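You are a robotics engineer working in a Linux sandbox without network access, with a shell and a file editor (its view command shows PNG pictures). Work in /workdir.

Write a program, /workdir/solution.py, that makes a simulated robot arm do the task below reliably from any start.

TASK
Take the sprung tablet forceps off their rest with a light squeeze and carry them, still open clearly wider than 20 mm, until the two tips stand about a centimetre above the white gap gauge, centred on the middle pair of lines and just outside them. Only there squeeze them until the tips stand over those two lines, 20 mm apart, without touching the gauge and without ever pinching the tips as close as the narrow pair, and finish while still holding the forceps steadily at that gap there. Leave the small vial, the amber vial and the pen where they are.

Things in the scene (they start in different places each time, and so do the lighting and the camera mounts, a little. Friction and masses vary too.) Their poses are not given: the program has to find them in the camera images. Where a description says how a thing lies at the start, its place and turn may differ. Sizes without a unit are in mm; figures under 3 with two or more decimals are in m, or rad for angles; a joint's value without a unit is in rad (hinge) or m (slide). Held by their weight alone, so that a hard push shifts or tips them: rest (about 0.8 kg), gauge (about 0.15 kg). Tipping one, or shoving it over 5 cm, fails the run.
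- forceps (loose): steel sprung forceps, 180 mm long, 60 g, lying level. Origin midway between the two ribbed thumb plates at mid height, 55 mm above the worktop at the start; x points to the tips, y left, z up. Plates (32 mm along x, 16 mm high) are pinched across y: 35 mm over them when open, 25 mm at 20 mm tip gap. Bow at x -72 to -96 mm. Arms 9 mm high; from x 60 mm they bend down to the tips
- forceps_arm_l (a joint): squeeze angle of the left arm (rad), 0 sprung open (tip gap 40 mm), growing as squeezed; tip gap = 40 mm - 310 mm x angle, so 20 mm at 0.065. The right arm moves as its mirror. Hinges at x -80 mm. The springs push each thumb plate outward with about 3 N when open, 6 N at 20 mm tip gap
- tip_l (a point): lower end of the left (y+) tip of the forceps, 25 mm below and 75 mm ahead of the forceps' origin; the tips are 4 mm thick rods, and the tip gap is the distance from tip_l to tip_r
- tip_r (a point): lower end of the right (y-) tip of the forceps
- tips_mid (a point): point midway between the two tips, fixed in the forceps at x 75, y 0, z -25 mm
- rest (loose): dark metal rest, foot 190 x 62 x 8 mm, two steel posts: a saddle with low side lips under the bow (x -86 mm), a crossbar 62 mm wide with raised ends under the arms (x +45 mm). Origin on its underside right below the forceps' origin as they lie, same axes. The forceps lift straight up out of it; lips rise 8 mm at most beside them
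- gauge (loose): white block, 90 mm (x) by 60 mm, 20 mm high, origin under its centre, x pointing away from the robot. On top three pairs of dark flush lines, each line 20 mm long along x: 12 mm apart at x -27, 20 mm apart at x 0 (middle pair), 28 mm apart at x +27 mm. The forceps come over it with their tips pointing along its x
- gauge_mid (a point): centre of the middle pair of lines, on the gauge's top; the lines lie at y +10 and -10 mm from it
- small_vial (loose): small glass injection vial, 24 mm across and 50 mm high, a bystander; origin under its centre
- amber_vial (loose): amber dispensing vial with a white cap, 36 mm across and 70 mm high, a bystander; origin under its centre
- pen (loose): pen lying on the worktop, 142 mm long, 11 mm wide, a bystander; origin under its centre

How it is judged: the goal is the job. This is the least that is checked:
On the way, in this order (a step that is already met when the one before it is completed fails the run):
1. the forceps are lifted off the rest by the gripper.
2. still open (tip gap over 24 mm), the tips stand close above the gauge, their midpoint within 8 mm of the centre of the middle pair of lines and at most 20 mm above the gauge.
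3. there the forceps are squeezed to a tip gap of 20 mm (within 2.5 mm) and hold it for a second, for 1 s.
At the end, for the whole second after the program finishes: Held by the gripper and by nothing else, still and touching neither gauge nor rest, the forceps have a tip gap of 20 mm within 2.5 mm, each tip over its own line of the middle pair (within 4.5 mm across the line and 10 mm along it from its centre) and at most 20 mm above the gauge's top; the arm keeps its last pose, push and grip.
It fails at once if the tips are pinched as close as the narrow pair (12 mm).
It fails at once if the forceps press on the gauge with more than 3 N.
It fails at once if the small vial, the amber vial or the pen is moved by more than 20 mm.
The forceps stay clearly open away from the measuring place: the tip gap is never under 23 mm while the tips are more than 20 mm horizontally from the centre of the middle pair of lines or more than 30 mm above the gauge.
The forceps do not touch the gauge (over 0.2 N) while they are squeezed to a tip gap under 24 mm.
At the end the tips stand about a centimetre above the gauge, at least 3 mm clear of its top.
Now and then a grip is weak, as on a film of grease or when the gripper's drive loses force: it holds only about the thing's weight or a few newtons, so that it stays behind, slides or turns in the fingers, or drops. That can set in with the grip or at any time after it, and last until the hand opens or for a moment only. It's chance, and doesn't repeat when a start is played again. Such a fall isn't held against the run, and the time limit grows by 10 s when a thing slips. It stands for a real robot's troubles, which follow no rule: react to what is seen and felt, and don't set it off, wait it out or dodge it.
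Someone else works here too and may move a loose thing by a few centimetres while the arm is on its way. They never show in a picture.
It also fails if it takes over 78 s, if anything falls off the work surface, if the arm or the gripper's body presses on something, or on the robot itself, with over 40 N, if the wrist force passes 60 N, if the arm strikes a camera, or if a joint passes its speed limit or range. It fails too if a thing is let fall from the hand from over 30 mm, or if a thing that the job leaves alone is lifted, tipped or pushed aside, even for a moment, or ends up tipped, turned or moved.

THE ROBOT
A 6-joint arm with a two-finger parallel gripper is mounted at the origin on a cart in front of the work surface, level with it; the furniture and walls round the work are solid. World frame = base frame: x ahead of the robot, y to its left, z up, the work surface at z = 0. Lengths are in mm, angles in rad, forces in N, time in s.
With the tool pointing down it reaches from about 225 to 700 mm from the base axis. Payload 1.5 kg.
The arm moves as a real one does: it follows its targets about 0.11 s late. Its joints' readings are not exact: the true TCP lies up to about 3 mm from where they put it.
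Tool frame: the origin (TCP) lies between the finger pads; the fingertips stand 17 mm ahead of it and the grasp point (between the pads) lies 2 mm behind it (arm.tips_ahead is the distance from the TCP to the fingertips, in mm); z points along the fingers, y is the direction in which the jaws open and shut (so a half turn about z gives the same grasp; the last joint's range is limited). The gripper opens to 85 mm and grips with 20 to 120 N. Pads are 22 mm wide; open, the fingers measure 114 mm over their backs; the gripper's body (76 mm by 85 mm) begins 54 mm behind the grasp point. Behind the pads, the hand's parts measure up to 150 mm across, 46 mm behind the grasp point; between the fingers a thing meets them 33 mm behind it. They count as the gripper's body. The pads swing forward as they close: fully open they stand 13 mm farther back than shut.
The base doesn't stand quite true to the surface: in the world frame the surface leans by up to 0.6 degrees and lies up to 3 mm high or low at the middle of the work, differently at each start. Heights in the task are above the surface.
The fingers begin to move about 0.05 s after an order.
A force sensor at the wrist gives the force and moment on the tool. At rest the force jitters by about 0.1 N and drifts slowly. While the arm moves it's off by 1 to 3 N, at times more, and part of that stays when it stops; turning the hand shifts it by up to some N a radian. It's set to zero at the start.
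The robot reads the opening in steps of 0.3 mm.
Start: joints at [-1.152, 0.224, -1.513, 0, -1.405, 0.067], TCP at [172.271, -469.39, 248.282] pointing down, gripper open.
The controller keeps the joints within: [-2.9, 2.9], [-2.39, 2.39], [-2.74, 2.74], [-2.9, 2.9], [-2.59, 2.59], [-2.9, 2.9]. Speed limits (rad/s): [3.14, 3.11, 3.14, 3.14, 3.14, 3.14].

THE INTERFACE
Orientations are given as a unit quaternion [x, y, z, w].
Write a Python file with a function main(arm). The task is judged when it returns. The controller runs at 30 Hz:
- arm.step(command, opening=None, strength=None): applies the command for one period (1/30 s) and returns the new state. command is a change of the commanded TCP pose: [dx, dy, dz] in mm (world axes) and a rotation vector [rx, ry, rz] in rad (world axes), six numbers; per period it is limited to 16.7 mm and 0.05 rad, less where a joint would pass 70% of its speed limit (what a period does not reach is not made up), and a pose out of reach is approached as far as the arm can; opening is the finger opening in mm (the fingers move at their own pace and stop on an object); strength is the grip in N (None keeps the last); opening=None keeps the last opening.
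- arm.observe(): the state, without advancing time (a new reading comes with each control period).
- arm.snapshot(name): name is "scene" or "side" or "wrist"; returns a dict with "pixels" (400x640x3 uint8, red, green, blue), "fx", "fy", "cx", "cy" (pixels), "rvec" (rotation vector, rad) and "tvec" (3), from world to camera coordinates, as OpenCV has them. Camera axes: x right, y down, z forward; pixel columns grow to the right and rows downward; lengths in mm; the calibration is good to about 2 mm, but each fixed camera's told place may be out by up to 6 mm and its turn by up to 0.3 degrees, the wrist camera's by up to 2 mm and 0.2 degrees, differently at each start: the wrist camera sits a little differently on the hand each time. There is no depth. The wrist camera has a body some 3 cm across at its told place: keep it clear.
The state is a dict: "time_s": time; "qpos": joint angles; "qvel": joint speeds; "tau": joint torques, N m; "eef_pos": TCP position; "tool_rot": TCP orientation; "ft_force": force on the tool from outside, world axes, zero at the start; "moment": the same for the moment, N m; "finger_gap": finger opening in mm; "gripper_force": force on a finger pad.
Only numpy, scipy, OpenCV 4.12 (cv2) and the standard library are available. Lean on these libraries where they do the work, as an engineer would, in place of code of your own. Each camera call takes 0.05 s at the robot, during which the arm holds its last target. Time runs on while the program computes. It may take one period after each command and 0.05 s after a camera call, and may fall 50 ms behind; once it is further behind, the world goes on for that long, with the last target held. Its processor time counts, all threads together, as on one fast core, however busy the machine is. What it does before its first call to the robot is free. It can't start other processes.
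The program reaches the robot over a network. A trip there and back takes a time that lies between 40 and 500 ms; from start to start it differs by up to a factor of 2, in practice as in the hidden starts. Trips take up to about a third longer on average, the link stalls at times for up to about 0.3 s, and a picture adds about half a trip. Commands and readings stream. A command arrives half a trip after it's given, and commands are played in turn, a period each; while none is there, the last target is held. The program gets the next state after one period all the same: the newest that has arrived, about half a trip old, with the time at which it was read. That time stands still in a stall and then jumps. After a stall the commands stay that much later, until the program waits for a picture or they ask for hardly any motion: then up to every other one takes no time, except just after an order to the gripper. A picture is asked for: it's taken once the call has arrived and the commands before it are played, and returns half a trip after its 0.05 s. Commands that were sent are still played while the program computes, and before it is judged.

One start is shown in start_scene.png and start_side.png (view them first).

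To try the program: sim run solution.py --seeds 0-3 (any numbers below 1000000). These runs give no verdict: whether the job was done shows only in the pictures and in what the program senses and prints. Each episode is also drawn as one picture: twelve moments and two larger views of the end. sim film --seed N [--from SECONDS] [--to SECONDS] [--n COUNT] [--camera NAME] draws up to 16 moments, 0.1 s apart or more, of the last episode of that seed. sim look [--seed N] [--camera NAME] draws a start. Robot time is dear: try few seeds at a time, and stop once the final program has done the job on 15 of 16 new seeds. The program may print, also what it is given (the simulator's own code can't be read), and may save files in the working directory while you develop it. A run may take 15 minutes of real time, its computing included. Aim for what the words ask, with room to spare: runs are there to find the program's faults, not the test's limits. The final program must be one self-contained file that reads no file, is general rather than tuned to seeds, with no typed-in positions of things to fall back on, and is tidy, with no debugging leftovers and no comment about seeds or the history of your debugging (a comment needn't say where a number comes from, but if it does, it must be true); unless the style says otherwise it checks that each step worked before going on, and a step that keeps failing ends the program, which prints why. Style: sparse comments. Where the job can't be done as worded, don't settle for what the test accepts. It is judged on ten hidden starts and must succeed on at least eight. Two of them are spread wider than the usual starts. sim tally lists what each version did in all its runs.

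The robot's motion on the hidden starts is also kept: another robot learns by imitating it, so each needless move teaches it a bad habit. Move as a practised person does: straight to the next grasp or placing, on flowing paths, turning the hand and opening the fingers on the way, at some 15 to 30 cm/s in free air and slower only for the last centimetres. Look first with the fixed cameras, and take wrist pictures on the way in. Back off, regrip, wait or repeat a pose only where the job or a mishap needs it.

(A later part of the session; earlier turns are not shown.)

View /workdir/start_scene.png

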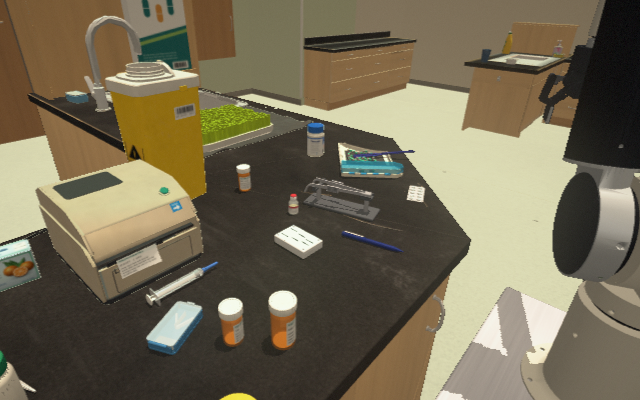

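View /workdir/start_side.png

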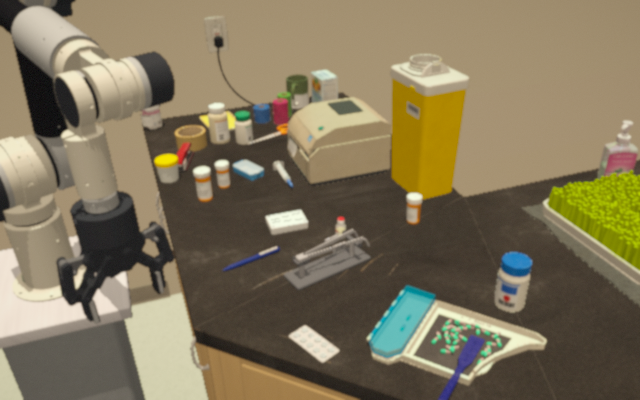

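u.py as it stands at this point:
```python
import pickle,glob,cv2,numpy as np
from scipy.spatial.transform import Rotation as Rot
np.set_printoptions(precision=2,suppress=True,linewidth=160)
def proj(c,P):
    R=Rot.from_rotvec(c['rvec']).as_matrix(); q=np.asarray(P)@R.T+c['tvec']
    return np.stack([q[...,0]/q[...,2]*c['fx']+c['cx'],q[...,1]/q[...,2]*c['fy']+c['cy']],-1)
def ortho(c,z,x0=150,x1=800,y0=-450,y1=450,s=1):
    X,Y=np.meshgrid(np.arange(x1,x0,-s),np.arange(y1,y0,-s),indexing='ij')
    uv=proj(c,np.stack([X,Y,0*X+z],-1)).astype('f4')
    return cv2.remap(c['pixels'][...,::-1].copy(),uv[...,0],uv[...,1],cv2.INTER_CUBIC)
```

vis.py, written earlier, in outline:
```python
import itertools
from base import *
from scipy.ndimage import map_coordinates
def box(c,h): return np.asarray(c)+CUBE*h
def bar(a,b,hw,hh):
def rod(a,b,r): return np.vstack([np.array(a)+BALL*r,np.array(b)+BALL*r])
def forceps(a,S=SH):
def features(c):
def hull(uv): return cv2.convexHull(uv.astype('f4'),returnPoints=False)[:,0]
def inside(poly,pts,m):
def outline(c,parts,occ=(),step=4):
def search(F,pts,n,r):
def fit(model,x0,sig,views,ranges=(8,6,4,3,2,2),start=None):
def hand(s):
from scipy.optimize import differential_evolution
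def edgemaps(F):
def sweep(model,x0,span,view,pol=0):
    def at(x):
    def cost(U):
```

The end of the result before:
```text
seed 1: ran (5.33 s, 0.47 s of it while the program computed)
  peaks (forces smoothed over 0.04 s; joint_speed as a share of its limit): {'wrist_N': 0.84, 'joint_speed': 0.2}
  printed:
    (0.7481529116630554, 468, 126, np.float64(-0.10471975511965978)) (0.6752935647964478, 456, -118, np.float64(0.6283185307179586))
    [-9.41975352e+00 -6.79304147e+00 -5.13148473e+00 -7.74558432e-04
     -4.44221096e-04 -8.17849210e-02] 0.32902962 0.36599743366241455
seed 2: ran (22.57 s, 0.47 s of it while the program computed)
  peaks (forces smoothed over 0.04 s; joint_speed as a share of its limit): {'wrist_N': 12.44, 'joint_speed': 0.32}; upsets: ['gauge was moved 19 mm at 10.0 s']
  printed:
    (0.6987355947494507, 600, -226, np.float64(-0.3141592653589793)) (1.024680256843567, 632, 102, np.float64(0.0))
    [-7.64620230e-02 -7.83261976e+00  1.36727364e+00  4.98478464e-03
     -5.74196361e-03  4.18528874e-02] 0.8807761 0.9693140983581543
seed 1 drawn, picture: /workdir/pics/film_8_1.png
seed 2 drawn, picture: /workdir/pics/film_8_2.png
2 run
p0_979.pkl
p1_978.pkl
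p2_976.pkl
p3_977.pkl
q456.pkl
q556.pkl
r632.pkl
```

```bash
cd /workdir; python3 -c "
from u import *
g,f,log,tr,x=pickle.load(open('d/r632.pkl','rb'))
im=[l[2]['pixels'][...,::-1] for l in log[3:]]
print([l[:2] for l in log[3:]])
while len(im)%3: im.append(im[0]*0)
cv2.imwrite('m.png',np.vstack([np.hstack(im[i:i+3]) for i in range(0,len(im),3)]))
for o,q,s in tr[80::4]: print('%.2f'%s['time_s'],o and round(o,1),round(s['finger_gap'],1),round(s['gripper_force'],2),s['ft_force'],s['moment']*1000,q,s['eef_pos']-q)
"
```

View /workdir/m.png

```text
[('open', 'wrist'), ('closed', 'wrist'), ('lift', 'wrist'), ('hover', 'wrist'), ('low', 'wrist'), ('low', 'scene'), ('low', 'side'), ('o27', 'wrist'), ('o25', 'wrist'), ('o24', 'wrist'), ('sq', 'scene'), ('sq', 'side'), ('drop', 'wrist'), ('drop', 'scene'), ('drop', 'side')]
3.29 55 54.9 0.0 [ 0.51  0.38 -0.16] [ 29.92 -15.71   2.4 ] [632. 102. 125.] [-1.58 -0.83  2.35]
3.92 None 54.9 0.0 [0.13 0.23 0.5 ] [-9.72  0.35 -6.23] [632.   101.73 123.85] [-0.05  0.4   1.74]
4.05 None 54.9 0.0 [0.22 0.04 0.47] [-12.91   2.79  -1.84] [631.98  99.97 116.28] [-0.01  2.16  9.26]
4.20 None 54.9 0.0 [-0.92  0.24  0.77] [-23.38  42.99  -0.74] [631.96  97.43 105.39] [-0.19  4.66 18.74]
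4.33 None 54.9 0.0 [0.88 0.65 0.27] [ 11.   -10.94   3.44] [631.93  95.16  95.61] [ 1.49  6.78 21.29]
4.46 None 54.9 0.0 [-0.26  0.9   0.18] [-11.18  12.61   7.58] [631.92  94.17  91.37] [ 0.22  4.42 13.42]
4.59 None 54.9 0.0 [-0.01  0.43 -0.09] [-24.83   0.95  -7.25] [631.92  94.17  86.95] [-0.2   1.21  8.  ]
4.72 None 54.9 0.0 [0.25 0.15 0.36] [-11.73   2.53 -10.6 ] [631.92  94.17  76.77] [-0.04  0.01 14.61]
4.86 None 54.9 0.0 [0.49 0.29 0.21] [-1.95 -9.82 -0.48] [631.92  94.17  65.44] [ 0.63  0.06 21.01]
5.00 None 54.9 0.0 [-0.36  0.39 -1.09] [-5.47 -6.34 -7.09] [631.92  94.17  57.57] [ 0.13 -0.04 16.91]
5.12 None 54.9 0.0 [-0.01 -0.17 -0.44] [-1.    7.97 -3.31] [631.92  94.17  56.37] [-0.24 -0.12  7.4 ]
5.27 None 54.9 0.0 [-0.07  0.21 -0.24] [-0.1  -1.2  -7.57] [631.92  94.17  56.37] [-0.41 -0.15  0.52]
5.63 54.7 54.9 0.0 [-0.4   0.34  0.34] [-6.33  3.55 -2.65] [631.92  94.17  56.37] [-0.14 -0.1   0.08]
5.76 52.3 54.9 0.0 [-0.22  0.34  0.39] [-18.27  -2.07  -1.35] [631.92  94.17  56.37] [-0.08 -0.33  0.12]
5.89 48.4 53.2 0.0 [-0.31  0.3   0.48] [-9.62 -0.75 -1.85] [631.92  94.17  56.37] [-0.08 -0.33  0.12]
6.03 43.5 49.8 0.0 [-0.24  0.33  0.42] [-14.11   5.66 -13.15] [631.92  94.17  56.37] [-0.08 -0.33  0.12]
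6.16 38.5 45.1 0.0 [-0.3   0.39  0.39] [-6.54  2.44  2.29] [631.92  94.17  56.37] [-0.08 -0.33  0.12]
6.29 34.0 40.0 0.0 [-0.34  0.37  0.45] [-17.47  -2.76   3.35] [631.92  94.17  56.37] [-0.08 -0.33  0.12]
6.42 30.7 35.3 1.25 [-0.37  0.43  1.12] [16.    2.18 -4.38] [631.92  94.17  56.37] [-0.03 -0.69  0.12]
6.56 29.5 31.6 4.68 [0.02 0.58 9.75] [  70.8  -123.94  -30.52] [631.92  94.17  56.37] [ 0.17 -0.88  0.35]
6.70 29.5 29.7 5.67 [ 0.32  1.03 12.07] [ 156.9  -159.95  -70.33] [631.92  94.17  56.37] [ 0.26 -1.04  0.43]
6.83 29.5 29.7 5.7 [ 0.18  1.18 12.55] [ 163.16 -142.34  -84.04] [631.92  94.17  56.37] [ 0.26 -1.05  0.44]
6.96 29.5 29.7 5.7 [ 0.3   1.25 12.52] [ 163.54 -143.2   -78.68] [631.92  94.17  56.37] [ 0.26 -1.05  0.44]
7.09 29.5 29.7 5.7 [ 0.22  1.16 12.46] [ 161.63 -148.96  -75.78] [631.92  94.17  56.37] [ 0.26 -1.05  0.44]
7.23 29.5 29.7 5.7 [ 0.23  1.04 12.57] [ 159.13 -147.67  -75.91] [631.92  94.17  56.37] [ 0.26 -1.05  0.44]
7.59 None 29.7 5.7 [ 0.16  1.22 12.58] [ 163.4  -146.82  -79.09] [631.92  94.17  60.44] [ 0.26 -1.05 -3.63]
7.73 None 29.7 5.7 [ 0.29  1.16 12.42] [ 160.93 -152.15  -81.32] [631.92  94.17  70.63] [  0.26  -1.05 -13.82]
7.86 None 29.7 4.26 [-0.44  0.18 -1.16] [  0.69 -39.85  -7.05] [631.92  94.17  83.87] [ -0.38  -1.18 -25.57]
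8.00 None 29.7 4.27 [-0.15  0.31 -0.55] [-1.42 -3.35  2.08] [631.92  94.17  97.11] [ -2.3   -1.56 -27.34]
8.12 None 29.7 4.27 [0.13 0.54 0.32] [ -0.74 -16.3  -11.86] [631.92  94.17 107.29] [ -0.33  -1.17 -21.64]
8.26 None 29.7 4.27 [-0.1   0.52 -0.83] [  5.51 -10.19  -3.86] [631.92  94.17 111.37] [  0.24  -1.06 -11.67]
8.39 None 29.7 4.27 [ 0.34  0.35 -0.52] [-5.32  0.18  0.79] [631.92  94.17 111.37] [ 0.41 -1.03 -2.23]
8.53 None 29.7 4.27 [ 0.44  0.19 -0.63] [  8.46 -14.29   2.27] [631.92  94.17 111.37] [ 0.4  -1.03  0.71]
8.90 None 29.7 4.27 [ 0.27  0.16 -0.94] [ 7.1   0.03 -0.46] [630.31  89.52 111.27] [1.79 3.57 0.8 ]
9.03 None 29.7 4.26 [-0.14  0.52 -1.61] [17.56  5.95 -0.54] [625.8   76.54 110.99] [ 6.24 16.86  1.15]
9.17 None 29.7 4.26 [ 0.13  0.01 -0.73] [36.22 -5.83  7.72] [618.89  56.69 110.56] [11.25 30.95  3.51]
9.29 None 29.7 4.26 [ 0.38  0.74 -0.58] [ 24.77 -13.4   -4.68] [610.1   31.4  110.02] [14.69 42.23  2.47]
9.43 None 29.7 4.26 [1.05 1.32 0.09] [ 6.5  -9.08 -3.42] [599.92   2.13 109.39] [16.68 48.23  2.1 ]
9.56 None 29.7 4.26 [ 0.67  0.27 -0.47] [  4.54 -16.89  -9.27] [588.87 -29.68 108.71] [19.27 55.33  2.44]
9.62 None 29.7 4.26 [-0.22  0.24 -0.96] [ 9.34 -9.06  1.37] [577.43 -62.57 108.01] [26.31 75.56  2.92]
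9.82 None 29.7 4.25 [-0.46 -2.37 -1.25] [-175.67   54.4    -1.32] [566.12 -95.11 107.31] [21.2  61.53  2.84]
9.96 None 29.7 4.27 [ 0.51  0.34 -0.39] [ 56.51 -37.89   1.91] [ 555.44 -125.83  106.65] [25.97 72.83  2.89]
10.10 None 29.7 4.26 [ 0.51 -0.3  -0.86] [ 3.26 -9.27  2.35] [ 545.89 -153.29  106.06] [23.29 66.64  2.4 ]
10.23 None 29.7 4.26 [-0.62 -0.6  -0.35] [-15.4   -7.68   0.12] [ 537.98 -176.04  105.57] [20.33 57.84  2.46]
10.37 None 29.7 4.26 [-0.19 -0.57 -0.47] [-17.68   4.13  -4.77] [ 532.21 -192.64  105.22] [16.19 45.93  2.25]
10.49 None 29.7 4.26 [-0.49 -0.14 -0.71] [-25.04  -3.32   0.  ] [ 529.09 -201.63  105.03] [11.37 32.13  1.96]
10.63 None 29.7 4.26 [ 0.2  -0.01 -1.57] [-38.35   5.49   4.46] [ 528.67 -202.82  105.  ] [ 5.01 13.57  1.55]
10.76 None 29.7 4.26 [ 0.06 -0.09 -0.89] [-37.13   7.53   6.99] [ 528.67 -202.82  105.  ] [1.34 3.   1.55]
11.13 None 29.7 4.26 [ 0.08 -0.01 -0.76] [ 2.23 -4.9   1.62] [ 528.67 -202.82  104.43] [ 0.22 -0.3   2.12]
11.27 None 29.7 4.26 [ 0.06 -0.03 -0.72] [ 1.28 -4.96  2.76] [ 528.67 -202.82  100.32] [ 0.25 -0.31  6.23]
11.40 None 29.7 4.27 [ 0.08 -0.1   0.05] [ -1.88 -17.    -6.03] [ 528.67 -202.82   93.33] [ 1.14 -0.59 12.87]
11.54 None 29.7 4.26 [ 0.05 -0.13 -0.36] [  2.64 -14.43  -5.5 ] [ 528.67 -202.82   84.75] [ 0.63 -0.43 15.14]
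11.67 None 29.7 4.26 [ 0.23  0.14 -0.79] [ 3.08  4.29 -0.08] [ 528.67 -202.82   75.84] [ 0.26 -0.31 16.3 ]
11.79 None 29.7 4.26 [0.22 0.2  0.11] [-2.34  0.05  7.9 ] [ 528.67 -202.82   67.89] [ 0.15 -0.06 15.68]
11.93 None 29.7 4.26 [ 0.15  0.22 -0.03] [-8.23 -6.65  2.99] [ 528.67 -202.82   62.19] [ 0.05 -0.03 11.9 ]
12.07 None 29.7 4.26 [ 0.41  0.18 -0.81] [-3.14  3.49  7.6 ] [ 528.67 -202.82   60.  ] [-0.   -0.01  6.58]
12.20 None 29.7 4.26 [ 0.21  0.05 -0.71] [-5.69 -9.13 -0.03] [ 528.67 -202.82   60.  ] [-0.04  0.    1.69]
12.34 None 29.7 4.26 [ 0.25  0.14 -0.48] [ 1.44 -4.57 -1.15] [ 528.67 -202.82   60.  ] [ 0.04 -0.02  0.42]
13.12 29.1 29.7 4.26 [ 0.22  0.24 -0.46] [-10.91  -9.3   -3.26] [ 528.67 -202.82   60.  ] [ 0.09 -0.04  0.42]
13.25 28.1 29.4 4.4 [ 0.08  0.18 -0.33] [-4.63 -2.6  -4.39] [ 528.67 -202.82   60.  ] [ 0.09 -0.04  0.42]
13.39 27.3 28.6 4.88 [ 0.22  0.18 -0.42] [ -4.33 -12.67  -6.52] [ 528.67 -202.82   60.  ] [ 0.09 -0.04  0.42]
13.53 27 27.7 5.28 [ 0.22  0.09 -0.45] [-4.02 -0.58 -0.11] [ 528.67 -202.82   60.  ] [ 0.09 -0.04  0.42]
13.66 27 27.2 5.47 [ 0.2   0.19 -0.45] [-5.56  3.05 -1.66] [ 528.67 -202.82   60.  ] [ 0.09 -0.04  0.42]
13.80 27 27.2 5.47 [ 0.15  0.1  -0.5 ] [-4.1  -5.72  7.65] [ 528.67 -202.82   60.  ] [ 0.09 -0.04  0.42]
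13.93 27 27.2 5.47 [ 0.31  0.22 -0.53] [-8.21 -9.78 -1.94] [ 528.67 -202.82   60.  ] [ 0.09 -0.04  0.42]
14.29 26.9 27.2 5.47 [ 0.19  0.03 -0.58] [ -7.05 -11.04  -1.97] [ 528.67 -202.82   60.  ] [ 0.09 -0.04  0.42]
14.43 26.3 27.2 5.48 [ 0.24  0.12 -0.53] [-5.89 -6.6   6.68] [ 528.67 -202.82   60.  ] [ 0.09 -0.04  0.42]
14.57 25.5 26.6 5.69 [ 0.29  0.13 -0.55] [ -9.22 -12.18   3.41] [ 528.67 -202.82   60.  ] [ 0.09 -0.04  0.42]
14.69 25.0 25.8 6.1 [ 0.23  0.18 -0.55] [-10.92  -5.59   3.46] [ 528.67 -202.82   60.  ] [ 0.09 -0.04  0.42]
14.82 25 25.2 6.54 [ 0.15  0.1  -0.53] [-3.17 -4.59  5.59] [ 528.67 -202.82   60.  ] [ 0.09 -0.04  0.42]
14.97 25 25.2 6.63 [ 0.16  0.16 -0.52] [-4.95 -9.13 -5.18] [ 528.67 -202.82   60.  ] [ 0.09 -0.04  0.42]
15.09 25 25.2 6.63 [ 0.04  0.18 -0.5 ] [-0.56  0.23 -6.15] [ 528.67 -202.82   60.  ] [ 0.09 -0.04  0.42]
15.23 25 25.2 6.63 [ 0.2   0.12 -0.5 ] [ 5.92 -8.09 10.42] [ 528.67 -202.82   60.  ] [ 0.09 -0.04  0.42]
15.59 24.8 25.2 6.63 [ 0.15  0.19 -0.44] [-12.88  -7.49   3.93] [ 528.67 -202.82   60.  ] [ 0.09 -0.04  0.41]
15.72 24.5 24.9 6.7 [ 0.1   0.11 -0.46] [-8.33 -1.71  1.77] [ 528.67 -202.82   60.  ] [ 0.09 -0.04  0.42]
15.86 24.1 24.6 6.93 [ 0.09  0.2  -0.46] [-6.6  -8.64  2.67] [ 528.67 -202.82   60.  ] [ 0.09 -0.04  0.42]
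16.00 24 24.4 7.15 [ 0.08  0.23 -0.56] [-5.   -6.68  9.86] [ 528.67 -202.82   60.  ] [ 0.09 -0.04  0.42]
16.13 24 24.1 7.25 [ 0.2   0.17 -0.49] [-2.6  -2.83  1.69] [ 528.67 -202.82   60.  ] [ 0.09 -0.04  0.42]
16.26 24 24.1 7.25 [ 0.2   0.22 -0.59] [-8.13  4.41  6.05] [ 528.67 -202.82   60.  ] [ 0.09 -0.04  0.42]
16.40 24 24.1 7.25 [ 0.23  0.25 -0.49] [ -0.09 -11.25  -5.57] [ 528.67 -202.82   60.  ] [ 0.09 -0.04  0.42]
17.27 24.3 24.1 7.25 [ 0.13  0.17 -0.52] [3.54 0.8  8.47] [ 528.67 -202.82   60.  ] [ 0.09 -0.04  0.42]
17.42 25.9 24.1 7.19 [ 0.18  0.24 -0.47] [-6.68 -5.93  3.38] [ 528.67 -202.82   60.  ] [ 0.09 -0.04  0.42]
17.54 28.1 25.5 6.43 [ 0.22  0.21 -0.51] [-1.79 -6.1   0.55] [ 528.67 -202.82   60.  ] [ 0.09 -0.04  0.42]
17.68 29.4 27.4 5.29 [ 0.22  0.21 -0.52] [ 1.19 -3.37 -3.78] [ 528.67 -202.82   60.  ] [ 0.09 -0.04  0.42]
17.82 29.5 29.1 4.47 [ 0.32  0.09 -0.58] [ -3.77 -10.98  -1.72] [ 528.67 -202.82   60.  ] [ 0.09 -0.04  0.42]
17.94 29.5 29.4 4.3 [ 0.16  0.2  -0.46] [-7.37 -0.62  3.84] [ 528.67 -202.82   60.  ] [ 0.09 -0.04  0.42]
18.07 None 29.4 4.3 [ 0.25  0.2  -0.54] [ 1.65 -8.79 -2.26] [ 526.99 -202.82   61.4 ] [ 1.77 -0.04 -0.99]
18.21 None 29.4 4.3 [ 0.6  -0.03 -0.22] [-26.03 -45.84  10.55] [ 520.4  -202.82   66.9 ] [ 8.34 -0.03 -6.49]
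18.34 None 29.4 4.3 [ 0.82  0.16 -1.37] [ -3.77 -12.2    5.93] [ 510.39 -202.82   75.24] [ 14.5    0.3  -15.61]
18.48 None 29.4 4.3 [ 0.97  0.5  -1.25] [ -9.7  -52.5   -1.69] [ 498.67 -202.82   85.  ] [ 19.42  -0.3  -17.45]
18.61 None 29.4 4.3 [ 0.06  0.08 -0.81] [ 1.75 -9.98 -3.34] [ 486.96 -202.82   94.76] [ 21.72  -0.36 -17.49]
18.74 None 29.4 4.3 [ 0.59  1.16 -0.78] [-0.6  -6.38  3.71] [ 476.95 -202.82  103.1 ] [ 19.77  -0.27 -15.68]
18.88 None 29.4 4.3 [ 0.08  0.24 -1.09] [ 3.67 11.43 -2.34] [ 470.35 -202.82  108.6 ] [ 14.8   -0.24 -11.28]
18.97 None 29.4 4.3 [-0.01  0.99 -0.9 ] [13.32 11.72 -3.79] [ 468.67 -202.82  110.  ] [ 9.69 -0.24 -6.88]
19.14 None 29.4 4.3 [-0.13  0.14 -0.6 ] [ 0.06 19.77 -5.15] [ 468.67 -202.82  110.  ] [ 1.41 -0.46  0.13]
19.28 55 29.4 4.3 [ 0.1   0.47 -0.64] [-10.35 -11.52  -0.61] [ 468.67 -202.82  110.  ] [ 0.44 -0.44  0.86]
19.42 55 29.4 4.3 [ 0.18  0.37 -0.85] [-1.58 -6.24 -6.43] [ 468.67 -202.82  110.  ] [ 0.21 -0.36  0.74]
19.54 55 46.5 0.0 [ 0.29  0.55 -0.07] [-9.37 -0.39  3.59] [ 468.67 -202.82  110.  ] [ 0.16 -0.35  0.72]
19.68 55 54.9 0.0 [ 0.12  0.43 -0.19] [5.9  7.01 0.71] [ 468.67 -202.82  110.  ] [ 0.16 -0.34  0.72]
19.82 55 54.9 0.0 [ 0.18  0.41 -0.2 ] [-0.97 -0.44 -0.15] [ 468.67 -202.82  110.  ] [ 0.16 -0.34  0.72]
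19.94 55 54.9 0.0 [ 0.17  0.57 -0.23] [-2.81  7.98  5.03] [ 468.67 -202.82  110.  ] [ 0.16 -0.34  0.72]
20.07 55 54.9 0.0 [ 0.26  0.49 -0.09] [-3.93 -4.6   0.21] [ 468.67 -202.82  110.  ] [ 0.16 -0.34  0.72]
20.21 55 54.9 0.0 [ 0.11  0.42 -0.2 ] [-5.03  7.85 -1.34] [ 468.67 -202.82  110.  ] [ 0.16 -0.34  0.72]
20.34 55 54.9 0.0 [ 0.14  0.29 -0.23] [-7.62 -7.81  1.7 ] [ 468.67 -202.82  110.  ] [ 0.16 -0.34  0.72]
20.47 55 54.9 0.0 [ 0.16  0.5  -0.31] [-2.38  5.19  2.51] [ 468.67 -202.82  110.  ] [ 0.16 -0.34  0.72]
```

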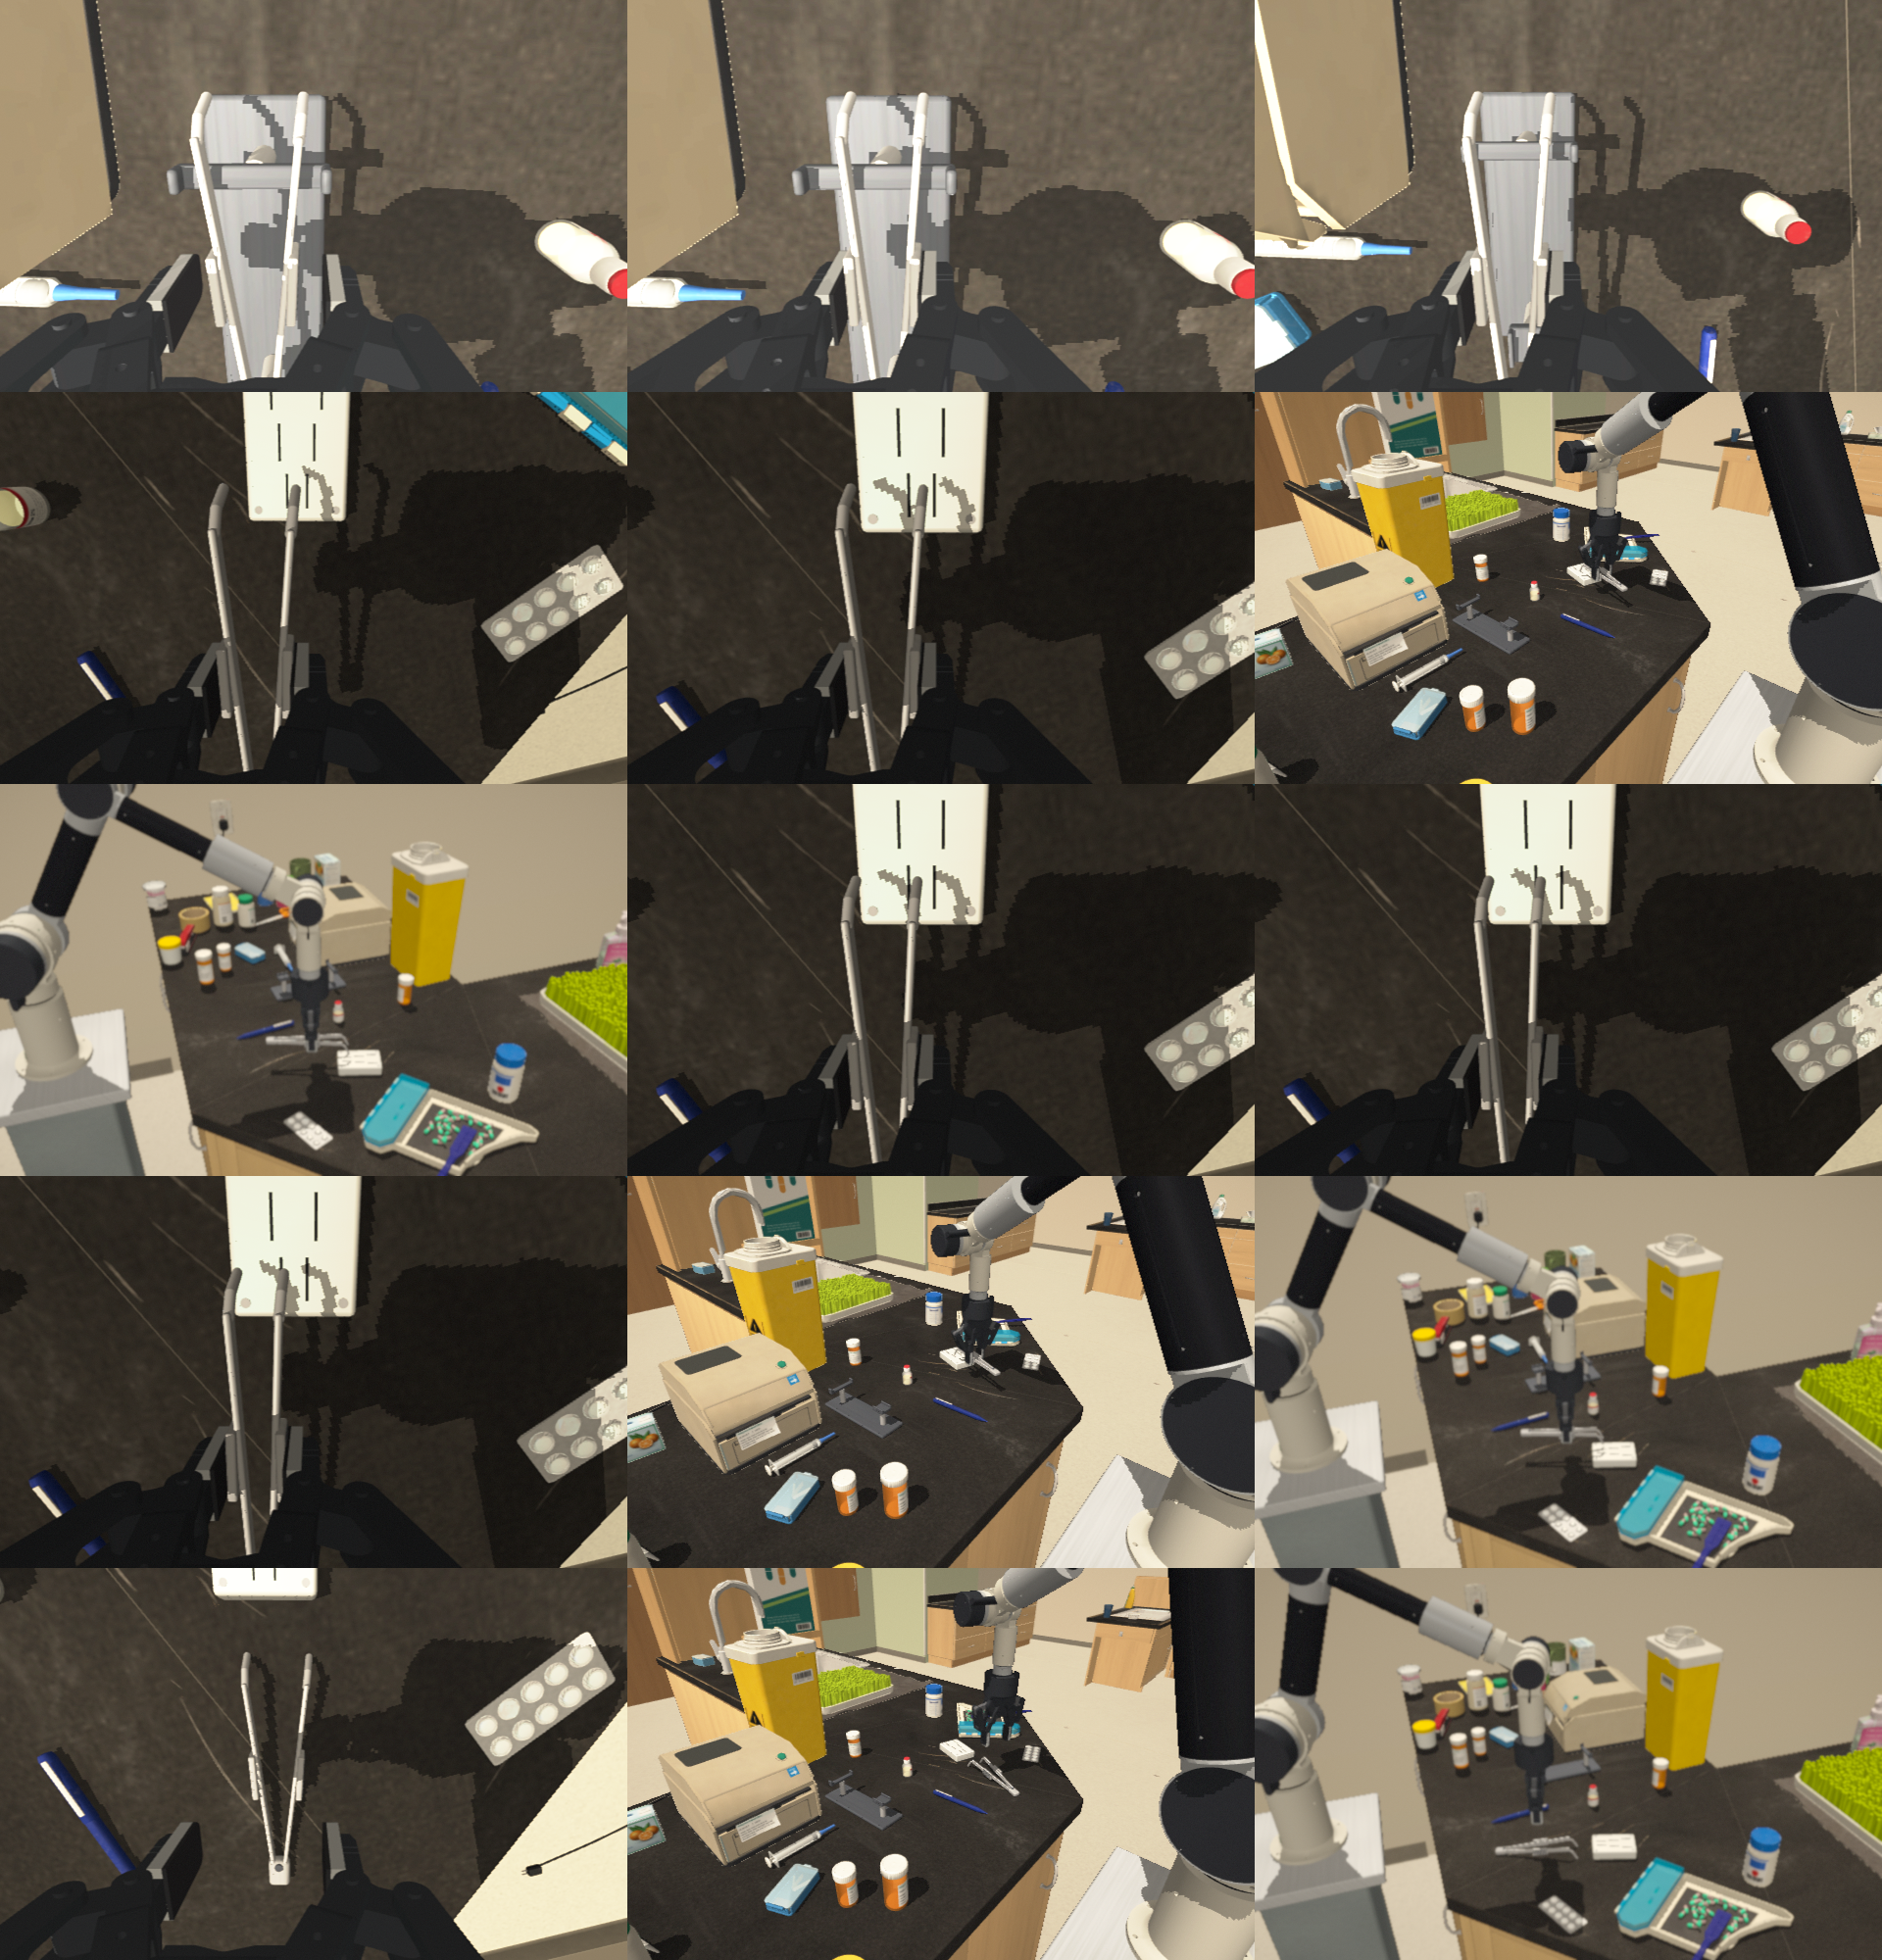

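```bash
cd /workdir; cat > t2.py <<'E'
from u import *;from vis import *
g,f,log,tr,x=pickle.load(open('d/r632.pkl','rb'))
ims=[]
for tag,n,c,s in log[3:]:
    if n!='wrist' or tag=='drop':continue
    c=Cam(c);v=(c,features(c),hand(s));R=Rot.from_quat(s['tool_rot'])*Rot.from_euler('x',np.pi);t=s['eef_pos']
    m=lambda x,k:[p@(R*Rot.from_rotvec(x[3:6])).as_matrix().T+t+R.apply(x[:3]) for p in forceps(x[6])]
    x0=np.r_[np.zeros(6),max(0,(35-s['finger_gap'])/160)]
    x,sc=sweep(m,x0,[6,3,5,0,.15,.04,.012],v,0.2);x1=x.copy();x,q,sd=fit(m,x0,[6,3,4,.02,.15,.05,.01],[v],(3,2,2),x)
    tip=Rot.from_rotvec(x[3:6]).apply([75,0,-25])+x[:3]
    print(tag,round(s['finger_gap'],1),x1[:3],x1[4:5]*57,x[:3],x[3:6]*57.3,'gap %.1f'%(40-310*x[6]),'tip',tip,'%.2f %.2f'%(sc,q),sd[:3],sd[4]*57,sd[6]*310)
    ims.append(draw(c,m(x,0),v[2])[200:,500:1100])
cv2.imwrite('m.png',np.vstack([np.hstack(ims[1:4]),np.hstack(ims[5:8])]))
E
python3 t2.py
```

View /workdir/m.png

```text
open 54.9 [-0.62  0.46 -1.69] [-1.22] [-0.    0.25 -0.95] [ 1.14 -0.21 -0.1 ] gap 40.3 tip [ 75.09   0.61 -25.67] 0.78 0.90 [0.2  0.07 0.33] 0.39707567443661046 0.21204047119480796
closed 29.7 [-0.39 -0.32 -1.43] [0.05] [-0.71 -0.33 -1.52] [ 0.48 -0.63 -1.19] gap 30.2 tip [ 74.54  -1.69 -25.71] 0.68 0.84 [0.28 0.11 0.49] 0.6987514881533967 0.23073565836853183
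lift 29.7 [-1.39 -0.15 -2.55] [-1.99] [-0.56 -0.35 -1.56] [ 0.67 -0.84 -1.07] gap 30.1 tip [ 74.78  -1.47 -25.47] 0.77 0.87 [0.22 0.1  0.44] 0.6603477897848159 0.22380162150767588
hover 29.7 [-1.88 -0.09 -2.67] [-3.74] [-0.56 -0.48 -1.44] [ 0.22 -0.25 -0.91] gap 30.2 tip [ 74.54  -1.57 -26.12] 0.87 0.91 [0.26 0.1  0.44] 0.6464676172621673 0.21331239906289268
low 29.7 [-1.78 -0.15 -2.3 ] [-3.6] [-0.55 -0.48 -1.45] [ 0.13 -0.2  -0.9 ] gap 30.2 tip [ 74.53  -1.6  -26.18] 0.86 0.89 [0.21 0.1  0.44] 0.5348062801853021 0.19281271871302114
o27 27.2 [-1.75 -0.35 -2.08] [-3.12] [-0.92 -0.54 -1.8 ] [ 0.46 -0.81 -0.88] gap 25.5 tip [ 74.42  -1.49 -25.74] 0.88 0.92 [0.25 0.1  0.45] 0.7043953300416046 0.19375033190009117
o25 25.2 [-2.09 -0.32 -3.03] [-2.89] [-1.38 -0.54 -2.28] [ 0.54 -1.6  -1.18] gap 21.5 tip [ 74.28  -1.86 -25.18] 0.86 0.90 [0.28 0.1  0.46] 0.8178462429595121 0.17760130005245564
o24 24.1 [-2.31 -0.32 -3.14] [-3.08] [-1.44 -0.63 -2.06] [ 0.58 -1.86 -1.3 ] gap 19.3 tip [ 74.31  -2.1  -24.61] 0.86 0.91 [0.28 0.11 0.51] 0.8200827547468595 0.1644355115442536
```

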